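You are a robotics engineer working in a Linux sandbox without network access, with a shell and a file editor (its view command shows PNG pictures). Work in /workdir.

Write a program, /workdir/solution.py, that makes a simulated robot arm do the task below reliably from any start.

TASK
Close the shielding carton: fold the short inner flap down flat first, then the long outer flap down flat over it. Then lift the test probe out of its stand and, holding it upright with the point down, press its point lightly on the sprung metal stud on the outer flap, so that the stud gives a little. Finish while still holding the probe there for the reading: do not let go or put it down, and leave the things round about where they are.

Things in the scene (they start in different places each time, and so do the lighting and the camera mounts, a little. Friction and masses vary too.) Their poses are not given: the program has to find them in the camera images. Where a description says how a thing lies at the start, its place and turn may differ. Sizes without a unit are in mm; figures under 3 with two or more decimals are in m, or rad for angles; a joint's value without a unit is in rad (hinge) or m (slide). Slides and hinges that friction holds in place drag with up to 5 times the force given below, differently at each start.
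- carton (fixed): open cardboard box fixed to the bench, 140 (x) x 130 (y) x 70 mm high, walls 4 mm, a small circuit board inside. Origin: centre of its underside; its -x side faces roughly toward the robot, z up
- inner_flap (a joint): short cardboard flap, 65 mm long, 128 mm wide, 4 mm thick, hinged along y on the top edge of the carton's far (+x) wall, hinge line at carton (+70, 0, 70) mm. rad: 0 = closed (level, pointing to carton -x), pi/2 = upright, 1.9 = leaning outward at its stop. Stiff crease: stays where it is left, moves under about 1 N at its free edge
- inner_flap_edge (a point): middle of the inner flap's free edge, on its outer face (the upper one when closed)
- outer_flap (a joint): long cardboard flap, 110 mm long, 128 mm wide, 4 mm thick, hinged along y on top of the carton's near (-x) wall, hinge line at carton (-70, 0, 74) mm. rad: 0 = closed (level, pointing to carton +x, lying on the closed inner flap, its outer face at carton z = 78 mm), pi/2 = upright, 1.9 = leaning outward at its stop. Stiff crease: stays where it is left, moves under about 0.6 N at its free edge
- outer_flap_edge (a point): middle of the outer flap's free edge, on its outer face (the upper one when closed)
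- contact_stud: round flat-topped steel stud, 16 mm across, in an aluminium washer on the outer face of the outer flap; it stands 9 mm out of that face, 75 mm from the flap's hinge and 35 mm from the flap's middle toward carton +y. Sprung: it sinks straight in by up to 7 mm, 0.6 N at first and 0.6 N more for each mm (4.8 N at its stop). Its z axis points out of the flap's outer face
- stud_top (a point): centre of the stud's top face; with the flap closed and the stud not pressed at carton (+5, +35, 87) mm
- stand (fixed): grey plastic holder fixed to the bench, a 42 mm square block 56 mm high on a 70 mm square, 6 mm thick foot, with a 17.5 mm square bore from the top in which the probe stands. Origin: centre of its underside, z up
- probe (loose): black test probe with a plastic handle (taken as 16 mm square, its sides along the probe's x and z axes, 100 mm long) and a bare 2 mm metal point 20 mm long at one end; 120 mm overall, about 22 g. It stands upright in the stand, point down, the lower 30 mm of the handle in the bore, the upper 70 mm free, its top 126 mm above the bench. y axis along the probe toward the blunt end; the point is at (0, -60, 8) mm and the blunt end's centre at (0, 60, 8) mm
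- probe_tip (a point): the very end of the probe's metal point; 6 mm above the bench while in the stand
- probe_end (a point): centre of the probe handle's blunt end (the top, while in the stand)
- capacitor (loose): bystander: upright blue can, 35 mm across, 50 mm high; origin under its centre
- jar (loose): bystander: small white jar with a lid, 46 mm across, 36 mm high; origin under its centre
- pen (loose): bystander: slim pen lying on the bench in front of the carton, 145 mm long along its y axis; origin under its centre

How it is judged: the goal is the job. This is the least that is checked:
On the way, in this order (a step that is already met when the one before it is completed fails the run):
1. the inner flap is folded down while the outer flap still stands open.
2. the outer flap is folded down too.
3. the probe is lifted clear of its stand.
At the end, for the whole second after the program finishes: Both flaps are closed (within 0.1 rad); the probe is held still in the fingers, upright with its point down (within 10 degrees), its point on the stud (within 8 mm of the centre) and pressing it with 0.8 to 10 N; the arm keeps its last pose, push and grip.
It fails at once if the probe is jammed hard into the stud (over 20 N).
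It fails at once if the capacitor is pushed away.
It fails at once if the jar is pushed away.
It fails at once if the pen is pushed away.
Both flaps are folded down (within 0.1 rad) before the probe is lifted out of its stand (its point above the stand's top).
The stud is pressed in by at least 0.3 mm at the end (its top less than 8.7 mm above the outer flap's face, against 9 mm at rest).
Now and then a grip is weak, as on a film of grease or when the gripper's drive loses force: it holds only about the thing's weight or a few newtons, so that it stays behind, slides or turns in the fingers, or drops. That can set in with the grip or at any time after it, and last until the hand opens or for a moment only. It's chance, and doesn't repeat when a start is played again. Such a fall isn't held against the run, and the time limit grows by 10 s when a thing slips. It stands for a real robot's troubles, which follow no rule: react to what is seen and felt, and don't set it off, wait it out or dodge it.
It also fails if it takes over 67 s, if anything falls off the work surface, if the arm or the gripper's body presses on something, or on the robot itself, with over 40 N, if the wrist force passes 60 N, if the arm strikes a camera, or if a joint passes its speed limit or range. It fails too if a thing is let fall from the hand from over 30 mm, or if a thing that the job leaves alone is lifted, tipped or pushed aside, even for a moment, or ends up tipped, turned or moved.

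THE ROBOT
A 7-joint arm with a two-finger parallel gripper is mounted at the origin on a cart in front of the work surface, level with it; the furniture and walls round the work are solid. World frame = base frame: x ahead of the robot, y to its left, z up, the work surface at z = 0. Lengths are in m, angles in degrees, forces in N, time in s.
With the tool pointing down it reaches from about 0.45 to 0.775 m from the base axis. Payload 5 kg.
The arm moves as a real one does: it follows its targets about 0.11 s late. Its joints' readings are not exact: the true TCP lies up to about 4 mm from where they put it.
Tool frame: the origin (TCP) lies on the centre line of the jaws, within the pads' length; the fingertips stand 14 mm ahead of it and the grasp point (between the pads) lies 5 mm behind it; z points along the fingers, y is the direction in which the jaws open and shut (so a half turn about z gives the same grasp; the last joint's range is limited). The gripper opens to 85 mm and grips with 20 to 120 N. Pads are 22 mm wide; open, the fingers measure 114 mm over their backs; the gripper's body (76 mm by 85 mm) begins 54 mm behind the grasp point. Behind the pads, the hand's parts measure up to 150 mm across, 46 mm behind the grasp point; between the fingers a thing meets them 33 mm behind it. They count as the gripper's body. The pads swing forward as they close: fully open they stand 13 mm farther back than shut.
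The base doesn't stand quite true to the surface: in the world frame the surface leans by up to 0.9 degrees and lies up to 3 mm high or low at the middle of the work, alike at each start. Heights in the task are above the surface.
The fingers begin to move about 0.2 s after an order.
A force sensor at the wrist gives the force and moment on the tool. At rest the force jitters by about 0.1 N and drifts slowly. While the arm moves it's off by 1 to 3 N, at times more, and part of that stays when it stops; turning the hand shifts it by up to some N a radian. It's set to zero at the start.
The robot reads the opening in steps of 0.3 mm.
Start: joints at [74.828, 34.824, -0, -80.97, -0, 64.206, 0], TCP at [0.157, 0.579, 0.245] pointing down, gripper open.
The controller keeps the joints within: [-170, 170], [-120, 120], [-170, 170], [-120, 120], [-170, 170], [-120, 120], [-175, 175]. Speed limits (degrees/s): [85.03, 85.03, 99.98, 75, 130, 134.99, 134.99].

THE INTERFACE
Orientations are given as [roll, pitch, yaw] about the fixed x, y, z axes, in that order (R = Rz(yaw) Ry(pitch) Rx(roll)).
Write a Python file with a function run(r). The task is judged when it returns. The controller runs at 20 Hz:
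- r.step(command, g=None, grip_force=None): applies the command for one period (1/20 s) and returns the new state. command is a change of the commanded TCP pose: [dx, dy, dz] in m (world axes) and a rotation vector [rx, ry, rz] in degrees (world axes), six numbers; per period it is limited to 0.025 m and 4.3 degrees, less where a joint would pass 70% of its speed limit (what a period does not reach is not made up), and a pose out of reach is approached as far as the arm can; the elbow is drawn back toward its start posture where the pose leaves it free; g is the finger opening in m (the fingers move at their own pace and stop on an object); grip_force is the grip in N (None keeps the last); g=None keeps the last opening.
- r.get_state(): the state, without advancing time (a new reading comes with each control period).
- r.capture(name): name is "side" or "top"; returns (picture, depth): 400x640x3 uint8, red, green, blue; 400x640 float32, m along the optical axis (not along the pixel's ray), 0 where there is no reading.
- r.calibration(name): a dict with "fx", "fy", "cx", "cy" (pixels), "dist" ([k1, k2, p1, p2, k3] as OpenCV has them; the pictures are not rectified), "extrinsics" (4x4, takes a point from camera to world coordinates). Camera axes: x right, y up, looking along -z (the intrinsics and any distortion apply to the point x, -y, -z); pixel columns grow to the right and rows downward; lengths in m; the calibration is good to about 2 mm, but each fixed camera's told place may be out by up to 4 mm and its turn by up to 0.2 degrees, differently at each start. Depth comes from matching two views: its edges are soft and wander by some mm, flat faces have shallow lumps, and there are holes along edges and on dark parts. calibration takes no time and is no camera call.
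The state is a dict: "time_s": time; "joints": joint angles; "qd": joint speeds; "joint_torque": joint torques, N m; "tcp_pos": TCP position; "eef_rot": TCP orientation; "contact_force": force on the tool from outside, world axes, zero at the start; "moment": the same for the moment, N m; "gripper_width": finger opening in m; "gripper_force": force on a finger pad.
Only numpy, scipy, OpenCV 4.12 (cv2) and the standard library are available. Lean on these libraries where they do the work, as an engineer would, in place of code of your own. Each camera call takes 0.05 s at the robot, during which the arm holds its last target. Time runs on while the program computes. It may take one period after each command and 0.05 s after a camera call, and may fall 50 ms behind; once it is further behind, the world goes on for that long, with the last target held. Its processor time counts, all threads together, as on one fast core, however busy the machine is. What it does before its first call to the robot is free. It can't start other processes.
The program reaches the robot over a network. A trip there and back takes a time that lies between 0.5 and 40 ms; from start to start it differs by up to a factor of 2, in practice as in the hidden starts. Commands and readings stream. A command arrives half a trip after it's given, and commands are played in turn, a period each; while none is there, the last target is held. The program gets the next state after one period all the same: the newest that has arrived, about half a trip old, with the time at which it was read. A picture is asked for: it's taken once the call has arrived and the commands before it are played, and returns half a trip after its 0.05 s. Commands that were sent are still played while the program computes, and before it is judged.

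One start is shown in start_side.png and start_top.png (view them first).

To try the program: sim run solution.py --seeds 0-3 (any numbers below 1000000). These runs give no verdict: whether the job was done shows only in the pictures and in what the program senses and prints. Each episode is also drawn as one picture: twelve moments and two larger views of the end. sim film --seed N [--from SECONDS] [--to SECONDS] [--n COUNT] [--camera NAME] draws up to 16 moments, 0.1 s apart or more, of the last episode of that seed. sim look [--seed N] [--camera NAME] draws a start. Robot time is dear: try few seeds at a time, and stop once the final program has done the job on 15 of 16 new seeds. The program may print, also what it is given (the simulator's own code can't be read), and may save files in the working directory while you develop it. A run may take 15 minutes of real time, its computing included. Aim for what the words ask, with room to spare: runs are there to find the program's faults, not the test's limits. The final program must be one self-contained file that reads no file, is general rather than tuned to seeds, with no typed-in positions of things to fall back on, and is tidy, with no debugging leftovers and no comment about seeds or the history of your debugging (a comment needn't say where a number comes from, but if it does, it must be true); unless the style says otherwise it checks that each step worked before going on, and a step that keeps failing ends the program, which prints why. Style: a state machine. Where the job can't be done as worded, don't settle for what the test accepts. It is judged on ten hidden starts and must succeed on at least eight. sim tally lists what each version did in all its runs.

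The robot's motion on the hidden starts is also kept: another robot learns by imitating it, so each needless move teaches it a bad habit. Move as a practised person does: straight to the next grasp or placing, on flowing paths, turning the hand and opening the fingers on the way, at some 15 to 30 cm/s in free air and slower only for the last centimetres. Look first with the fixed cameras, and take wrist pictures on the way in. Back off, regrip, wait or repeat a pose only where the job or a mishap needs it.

View /workdir/start_side.png

View /workdir/start_top.png

```bash
cd /workdir; ls -la; sim --help; sim run --help; sim film --help; sim look --help; python3 -c "import numpy,scipy,cv2;print(numpy.__version__,scipy.__version__,cv2.__version__)"; python3 -c "import matplotlib"; nproc
```

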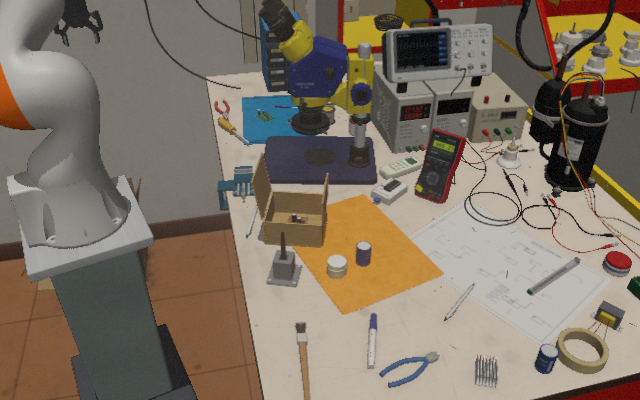

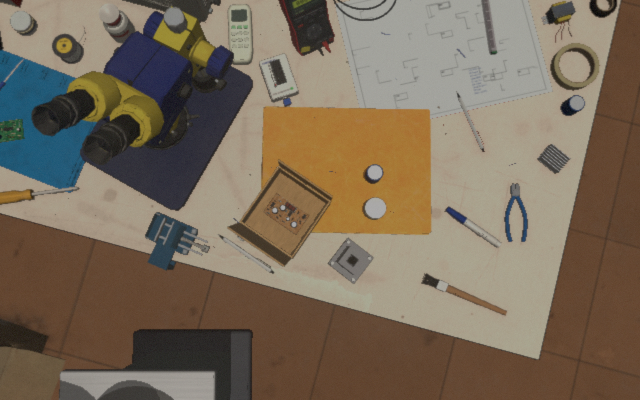

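```text
total 788
drwxr-xr-x  3 agent agent   4096 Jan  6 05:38 .
drwxr-xr-x 23 root  root    4096 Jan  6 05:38 ..
drwxr-xr-x  2 agent agent   4096 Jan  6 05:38 pics
-rw-r--r--  1 agent agent 411674 Jan  1  1970 start_side.png
-rw-r--r--  1 agent agent 377068 Jan  1  1970 start_top.png
usage: sim [-h] {run,look,film,tally} ...

positional arguments:
  {run,look,film,tally}

options:
  -h, --help            show this help message and exit
usage: sim run [-h] [--seeds SEEDS] [--film] program

positional arguments:
  program

options:
  -h, --help     show this help message and exit
  --seeds SEEDS
  --film
usage: sim film [-h] [--seed SEED] [--from START] [--to STOP] [--n N]
                [--camera CAMERA]

options:
  -h, --help       show this help message and exit
  --seed SEED
  --from START
  --to STOP
  --n N
  --camera CAMERA
usage: sim look [-h] [--seed SEED] [--camera CAMERA]

options:
  -h, --help       show this help message and exit
  --seed SEED
  --camera CAMERA
2.3.5 1.16.1 4.12.0
4
Traceback (most recent call last):
  File "<string>", line 1, in <module>
    import matplotlib
ModuleNotFoundError: No module named 'matplotlib'
```

```bash
cd /workdir; mkdir -p data; cat > grab.py <<'E'
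import numpy as np, pickle, time, os
def run(r):
    d={}
    for n in ("top","side"):
        d[n]=[r.capture(n) for _ in range(3)]; d[n+"_cal"]=r.calibration(n)
    d["state"]=r.get_state()
    k=len(os.listdir("data"))
    pickle.dump(d,open("data/g_%d.pkl"%time.time_ns(),"wb"))
    print(d["state"], d["top_cal"], d["side_cal"])
E
sim run grab.py --seeds 0-7; ls data pics
```

```text
seed 0: ran (1.83 s)
  peaks (forces smoothed over 0.04 s; joint_speed as a share of its limit): {'wrist_N': 0.03, 'joint_speed': 0.0}
  printed:
    {'time_s': 0.5167, 'joints': array([ 7.48274437e+01,  3.48241163e+01,  9.98040621e-04, -8.09731537e+01,
           -1.14438016e-03,  6.42066475e+01,  6.13816130e-04]), 'qd': array([-0.0259766 ,  0.00507339, -0.02173106, -0.01210068, -0.00476127,
           -0.00903293, -0.00645833]), 'joint_torque': array([ 2.65877986e-01, -5.83701812e+01, -2.74810119e-01,  2.38887131e+01,
           -7.11482495e-01,  3.29088428e-02,  2.72247488e-02]), 'tcp_pos': array([0.15702155, 0.57904887, 0.24530647]), 'eef_rot': array([1.79999540e+02, 3.91751090e-03, 7.48281471e+01]), 'contact_force': array([ 0.09225156, -0.05759783, -0.04989881]), 'moment': array([0.00391908, 0.00045807, 0.00499641]), 'gripper_force': 0.0, 'gripper_width': 0.08552599999999999} {'fx': 676.5633232823504, 'fy': 676.5633232823504, 'cx': 317.54952492746065, 'cy': 192.5080385068244, 'dist': array([0.00308907, 0.        , 0.        , 0.        , 0.        ]), 'extrinsics': array([[ 0.00407398,  0.99411309, -0.10827077,  0.37967757],
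           [-0.99998622,  0.00440841,  0.00284961, -0.33939224],
           [ 0.00331014,  0.10825767,  0.99411736,  1.43237542],
           [ 0.        ,  0.        ,  0.        ,  1.        ]])} {'fx': 565.2810078992206, 'fy': 565.2810078992206, 'cx': 322.05672324317646, 'cy': 199.3801152807392, 'dist': array([-0.06403139,  0.        ,  0.        ,  0.        ,  0.        ]), 'extrinsics': array([[ 0.87341598,  0.29181223, -0.38985914, -0.00529451],
           [-0.48678259,  0.50067929, -0.71579533, -1.3084604 ],
           [-0.01368343,  0.81496372,  0.57935041,  0.8864378 ],
           [ 0.        ,  0.        ,  0.        ,  1.        ]])}
seed 1: ran (1.79 s)
  peaks (forces smoothed over 0.04 s; joint_speed as a share of its limit): {'wrist_N': 0.03, 'joint_speed': 0.0}
  printed:
    {'time_s': 0.475, 'joints': array([ 7.48298671e+01,  3.48270118e+01, -9.27089360e-05, -8.09705185e+01,
            1.03213517e-03,  6.42043949e+01,  4.58022462e-04]), 'qd': array([-0.01301027, -0.04181292, -0.01383256, -0.00117512, -0.02417729,
           -0.02977691, -0.01491139]), 'joint_torque': array([ 2.39728733e-01, -5.83722313e+01, -3.39044143e-01,  2.38873228e+01,
           -5.92255322e-01, -2.11786068e-04,  3.37214029e-02]), 'tcp_pos': array([0.15700484, 0.57908091, 0.24529271]), 'eef_rot': array([-1.79999124e+02,  1.92517643e-03,  7.48288839e+01]), 'contact_force': array([ 0.00108785, -0.00480911, -0.06496741]), 'moment': array([ 0.00042949,  0.00044253, -0.0010444 ]), 'gripper_force': 0.0, 'gripper_width': 0.08552599999999999} {'fx': 676.5633232823504, 'fy': 676.5633232823504, 'cx': 317.54952492746065, 'cy': 192.5080385068244, 'dist': array([0.00308907, 0.        , 0.        , 0.        , 0.        ]), 'extrinsics': array([[-0.01936775,  0.99631275, -0.08358104,  0.38194039],
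           [-0.99978343, -0.01866266,  0.00920912, -0.35084165],
           [ 0.00761532,  0.0837413 ,  0.99645843,  1.42950514],
           [ 0.        ,  0.        ,  0.        ,  1.        ]])} {'fx': 565.2810078992206, 'fy': 565.2810078992206, 'cx': 322.05672324317646, 'cy': 199.3801152807392, 'dist': array([-0.06403139,  0.        ,  0.        ,  0.        ,  0.        ]), 'extrinsics': array([[ 0.88092934,  0.28911469, -0.37466812,  0.01212804],
           [-0.47323553,  0.53245421, -0.7018124 , -1.3032302 ],
           [-0.00341066,  0.7955534 ,  0.60587388,  0.90947205],
           [ 0.        ,  0.        ,  0.        ,  1.        ]])}
seed 2: ran (1.73 s)
  peaks (forces smoothed over 0.04 s; joint_speed as a share of its limit): {'wrist_N': 0.03, 'joint_speed': 0.0}
  printed:
    {'time_s': 0.425, 'joints': array([ 7.48299280e+01,  3.48260898e+01, -8.32704780e-04, -8.09705959e+01,
           -1.35151962e-03,  6.42063750e+01,  2.00279012e-04]), 'qd': array([-0.03899697, -0.01722366, -0.01612377, -0.03161458,  0.01465458,
           -0.04293446, -0.01676175]), 'joint_torque': array([ 2.66856345e-01, -5.83667908e+01, -3.24489568e-01,  2.38933588e+01,
           -6.12515238e-01,  6.40087175e-02, -3.13393270e-03]), 'tcp_pos': array([0.15701924, 0.57906806, 0.24530188]), 'eef_rot': array([1.79998308e+02, 3.06074757e-03, 7.48296322e+01]), 'contact_force': array([-0.04379723, -0.01799978,  0.00814247]), 'moment': array([ 0.00427681, -0.00065657,  0.00327403]), 'gripper_force': 0.0, 'gripper_width': 0.08552599999999999} {'fx': 676.5633232823504, 'fy': 676.5633232823504, 'cx': 317.54952492746065, 'cy': 192.5080385068244, 'dist': array([0.00308907, 0.        , 0.        , 0.        , 0.        ]), 'extrinsics': array([[-2.89930448e-02,  9.94146574e-01, -1.04076857e-01,
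             3.66338769e-01],
           [-9.99571346e-01, -2.92587000e-02, -1.02635240e-03,
            -3.57374241e-01],
           [-4.06549827e-03,  1.04002487e-01,  9.94568728e-01,
             1.45607810e+00],
           [ 0.00000000e+00,  0.00000000e+00,  0.00000000e+00,
             1.00000000e+00]])} {'fx': 565.2810078992206, 'fy': 565.2810078992206, 'cx': 322.05672324317646, 'cy': 199.3801152807392, 'dist': array([-0.06403139,  0.        ,  0.        ,  0.        ,  0.        ]), 'extrinsics': array([[ 0.88200507,  0.278551  , -0.38010052,  0.01667755],
           [-0.47110654,  0.50201784, -0.72528389, -1.30952195],
           [-0.0112113 ,  0.8187719 ,  0.57400948,  0.90423429],
           [ 0.        ,  0.        ,  0.        ,  1.        ]])}
seed 3: ran (1.83 s)
  peaks (forces smoothed over 0.04 s; joint_speed as a share of its limit): {'wrist_N': 0.03, 'joint_speed': 0.0}
  printed:
    {'time_s': 0.5167, 'joints': array([ 7.48261066e+01,  3.48255194e+01, -1.25980654e-03, -8.09720549e+01,
            5.69078102e-04,  6.42110715e+01, -3.58295960e-04]), 'qd': array([-0.03230392,  0.03440673, -0.05225173, -0.02054447, -0.00573012,
            0.05043702,  0.00684182]), 'joint_torque': array([ 2.50253189e-01, -5.83601498e+01, -3.08846419e-01,  2.39045893e+01,
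           -5.82727250e-01, -8.72504172e-03, -1.89601093e-02]), 'tcp_pos': array([0.15704467, 0.57902598, 0.24529868]), 'eef_rot': array([1.79999793e+02, 8.64577806e-03, 7.48251831e+01]), 'contact_force': array([-0.06444819, -0.02952216, -0.15645549]), 'moment': array([0.00381637, 0.00428805, 0.00254403]), 'gripper_force': 0.0, 'gripper_width': 0.08552599999999999} {'fx': 676.5633232823504, 'fy': 676.5633232823504, 'cx': 317.54952492746065, 'cy': 192.5080385068244, 'dist': array([0.00308907, 0.        , 0.        , 0.        , 0.        ]), 'extrinsics': array([[-0.01253773,  0.99574996, -0.09124041,  0.38184271],
           [-0.9999152 , -0.01280661, -0.002362  , -0.35793105],
           [-0.00352044,  0.09120306,  0.99582609,  1.4514877 ],
           [ 0.        ,  0.        ,  0.        ,  1.        ]])} {'fx': 565.2810078992206, 'fy': 565.2810078992206, 'cx': 322.05672324317646, 'cy': 199.3801152807392, 'dist': array([-0.06403139,  0.        ,  0.        ,  0.        ,  0.        ]), 'extrinsics': array([[ 0.88774372,  0.2475308 , -0.38812317, -0.00569936],
           [-0.45941971,  0.5296301 , -0.71303961, -1.31287667],
           [ 0.02906244,  0.81130787,  0.58389633,  0.9004848 ],
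           [ 0.        ,  0.        ,  0.        ,  1.        ]])}
seed 4: ran (1.73 s)
  peaks (forces smoothed over 0.04 s; joint_speed as a share of its limit): {'wrist_N': 0.03, 'joint_speed': 0.0}
  printed:
    {'time_s': 0.425, 'joints': array([ 7.48264694e+01,  3.48230251e+01,  1.07418610e-03, -8.09716034e+01,
            4.63509764e-04,  6.42017098e+01, -1.12195218e-03]), 'qd': array([-0.05061558, -0.0045165 ,  0.01879957, -0.02219488, -0.0138898 ,
           -0.01975775,  0.017025  ]), 'joint_torque': array([ 2.84095289e-01, -5.83283684e+01, -2.82041616e-01,  2.38536325e+01,
           -6.82303713e-01,  1.30698113e-02,  1.89058860e-02]), 'tcp_pos': array([0.15703399, 0.57908612, 0.24532764]), 'eef_rot': array([-1.79998969e+02, -3.66176279e-03,  7.48282714e+01]), 'contact_force': array([ 0.05917717,  0.00662321, -0.03484334]), 'moment': array([ 0.00567923, -0.00200697,  0.00117933]), 'gripper_force': 0.0, 'gripper_width': 0.08552599999999999} {'fx': 676.5633232823504, 'fy': 676.5633232823504, 'cx': 317.54952492746065, 'cy': 192.5080385068244, 'dist': array([0.00308907, 0.        , 0.        , 0.        , 0.        ]), 'extrinsics': array([[-0.03154954,  0.99340697, -0.11021446,  0.38373173],
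           [-0.9994792 , -0.03060849,  0.01022022, -0.35234792],
           [ 0.00677934,  0.1104795 ,  0.99385528,  1.42698709],
           [ 0.        ,  0.        ,  0.        ,  1.        ]])} {'fx': 565.2810078992206, 'fy': 565.2810078992206, 'cx': 322.05672324317646, 'cy': 199.3801152807392, 'dist': array([-0.06403139,  0.        ,  0.        ,  0.        ,  0.        ]), 'extrinsics': array([[ 8.80049655e-01,  2.62602849e-01, -3.95666966e-01,
             1.23540474e-03],
           [-4.74334287e-01,  5.26087497e-01, -7.05860418e-01,
            -1.30127055e+00],
           [ 2.27944872e-02,  8.08870626e-01,  5.87544656e-01,
             9.09926469e-01],
           [ 0.00000000e+00,  0.00000000e+00,  0.00000000e+00,
             1.00000000e+00]])}
seed 5: ran (1.84 s)
  peaks (forces smoothed over 0.04 s; joint_speed as a share of its limit): {'wrist_N': 0.03, 'joint_speed': 0.0}
  printed:
    {'time_s': 0.525, 'joints': array([ 7.48292844e+01,  3.48232996e+01, -4.87649523e-05, -8.09700749e+01,
            1.45557119e-03,  6.42070762e+01,  6.66210245e-04]), 'qd': array([-0.03087866,  0.01119711,  0.01706643,  0.01232325, -0.00024167,
            0.01559942, -0.0142269 ]), 'joint_torque': array([ 2.36805745e-01, -5.83215233e+01, -3.18265720e-01,  2.38945470e+01,
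           -6.38983125e-01, -1.66211628e-02,  2.29186257e-02]), 'tcp_pos': array([0.15700787, 0.57907764, 0.24533437]), 'eef_rot': array([-1.79998717e+02,  4.50739501e-04,  7.48279448e+01]), 'contact_force': array([ 0.13784042, -0.01980372, -0.07862715]), 'moment': array([-0.00077867, -0.00191496,  0.00092012]), 'gripper_force': 0.0, 'gripper_width': 0.08552599999999999} {'fx': 676.5633232823504, 'fy': 676.5633232823504, 'cx': 317.54952492746065, 'cy': 192.5080385068244, 'dist': array([0.00308907, 0.        , 0.        , 0.        , 0.        ]), 'extrinsics': array([[-0.01847543,  0.99311718, -0.11565862,  0.3573898 ],
           [-0.99982465, -0.01799777,  0.00517293, -0.35176183],
           [ 0.00305573,  0.11573391,  0.99327555,  1.45628813],
           [ 0.        ,  0.        ,  0.        ,  1.        ]])} {'fx': 565.2810078992206, 'fy': 565.2810078992206, 'cx': 322.05672324317646, 'cy': 199.3801152807392, 'dist': array([-0.06403139,  0.        ,  0.        ,  0.        ,  0.        ]), 'extrinsics': array([[ 0.89245496,  0.27054543, -0.36101153,  0.02425287],
           [-0.45096332,  0.51282582, -0.73050788, -1.31324842],
           [-0.01249953,  0.81474834,  0.57968001,  0.89431052],
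           [ 0.        ,  0.        ,  0.        ,  1.        ]])}
seed 6: ran (1.77 s)
  peaks (forces smoothed over 0.04 s; joint_speed as a share of its limit): {'wrist_N': 0.03, 'joint_speed': 0.0}
  printed:
    {'time_s': 0.4667, 'joints': array([ 7.48299978e+01,  3.48256968e+01, -1.65634253e-03, -8.09680767e+01,
           -8.74407492e-04,  6.42047562e+01,  1.83092142e-03]), 'qd': array([ 0.00618283, -0.02516172,  0.00064967, -0.00436621,  0.0277109 ,
           -0.03427076,  0.00132218]), 'joint_torque': array([ 2.88634082e-01, -5.83619153e+01, -3.14141810e-01,  2.38726919e+01,
           -5.97145711e-01, -1.08870311e-02,  3.89900786e-02]), 'tcp_pos': array([0.15703181, 0.57909475, 0.24532183]), 'eef_rot': array([ 1.79998267e+02, -1.47025313e-03,  7.48271877e+01]), 'contact_force': array([-0.10501913,  0.06481315, -0.02554026]), 'moment': array([-2.03212847e-03, -6.89903336e-05, -2.84553906e-03]), 'gripper_force': 0.0, 'gripper_width': 0.08552599999999999} {'fx': 676.5633232823504, 'fy': 676.5633232823504, 'cx': 317.54952492746065, 'cy': 192.5080385068244, 'dist': array([0.00308907, 0.        , 0.        , 0.        , 0.        ]), 'extrinsics': array([[ 0.0230527 ,  0.9945899 , -0.10128916,  0.36605649],
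           [-0.99973229,  0.02273328, -0.00430683, -0.3709854 ],
           [-0.00198089,  0.10136133,  0.99484771,  1.45582047],
           [ 0.        ,  0.        ,  0.        ,  1.        ]])} {'fx': 565.2810078992206, 'fy': 565.2810078992206, 'cx': 322.05672324317646, 'cy': 199.3801152807392, 'dist': array([-0.06403139,  0.        ,  0.        ,  0.        ,  0.        ]), 'extrinsics': array([[ 0.88693118,  0.26283811, -0.37982786, -0.00172836],
           [-0.46181344,  0.52066265, -0.71807991, -1.31536757],
           [ 0.00902341,  0.81229707,  0.58317411,  0.90910774],
           [ 0.        ,  0.        ,  0.        ,  1.        ]])}
seed 7: ran (1.83 s)
  peaks (forces smoothed over 0.04 s; joint_speed as a share of its limit): {'wrist_N': 0.03, 'joint_speed': 0.0}
  printed:
    {'time_s': 0.5167, 'joints': array([ 7.48278583e+01,  3.48279322e+01,  2.04921200e-03, -8.09690361e+01,
           -1.81137015e-04,  6.42057022e+01, -3.13331579e-03]), 'qd': array([-0.0258826 ,  0.00037187, -0.00305897,  0.01764055,  0.04489688,
           -0.01511409, -0.01827966]), 'joint_torque': array([ 2.99511394e-01, -5.83601736e+01, -2.95757861e-01,  2.38837557e+01,
           -6.37183017e-01,  1.62279420e-02,  3.11690969e-02]), 'tcp_pos': array([0.15701119, 0.57908285, 0.24529239]), 'eef_rot': array([-1.79998993e+02,  2.67039338e-03,  7.48327526e+01]), 'contact_force': array([-0.09063919,  0.07915176, -0.00606607]), 'moment': array([-0.00021811, -0.00192739, -0.00104004]), 'gripper_force': 0.0, 'gripper_width': 0.08552599999999999} {'fx': 676.5633232823504, 'fy': 676.5633232823504, 'cx': 317.54952492746065, 'cy': 192.5080385068244, 'dist': array([0.00308907, 0.        , 0.        , 0.        , 0.        ]), 'extrinsics': array([[-0.01675026,  0.99592602, -0.08860471,  0.38378035],
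           [-0.99948832, -0.01426308,  0.02862964, -0.34086411],
           [ 0.02724923,  0.08903893,  0.99565534,  1.42570344],
           [ 0.        ,  0.        ,  0.        ,  1.        ]])} {'fx': 565.2810078992206, 'fy': 565.2810078992206, 'cx': 322.05672324317646, 'cy': 199.3801152807392, 'dist': array([-0.06403139,  0.        ,  0.        ,  0.        ,  0.        ]), 'extrinsics': array([[ 0.89135571,  0.23982716, -0.384666  , -0.00297386],
           [-0.45273105,  0.51365924, -0.72882699, -1.32859954],
           [ 0.02279474,  0.82379434,  0.5664303 ,  0.87951216],
           [ 0.        ,  0.        ,  0.        ,  1.        ]])}
8 run
data:
g_1799213963300122963.pkl
g_1799213963304934526.pkl
g_1799213963330135314.pkl
g_1799213963441078014.pkl
g_1799213969878649648.pkl
g_1799213969924701221.pkl
g_1799213969954815703.pkl
g_1799213970747096579.pkl

pics:
```

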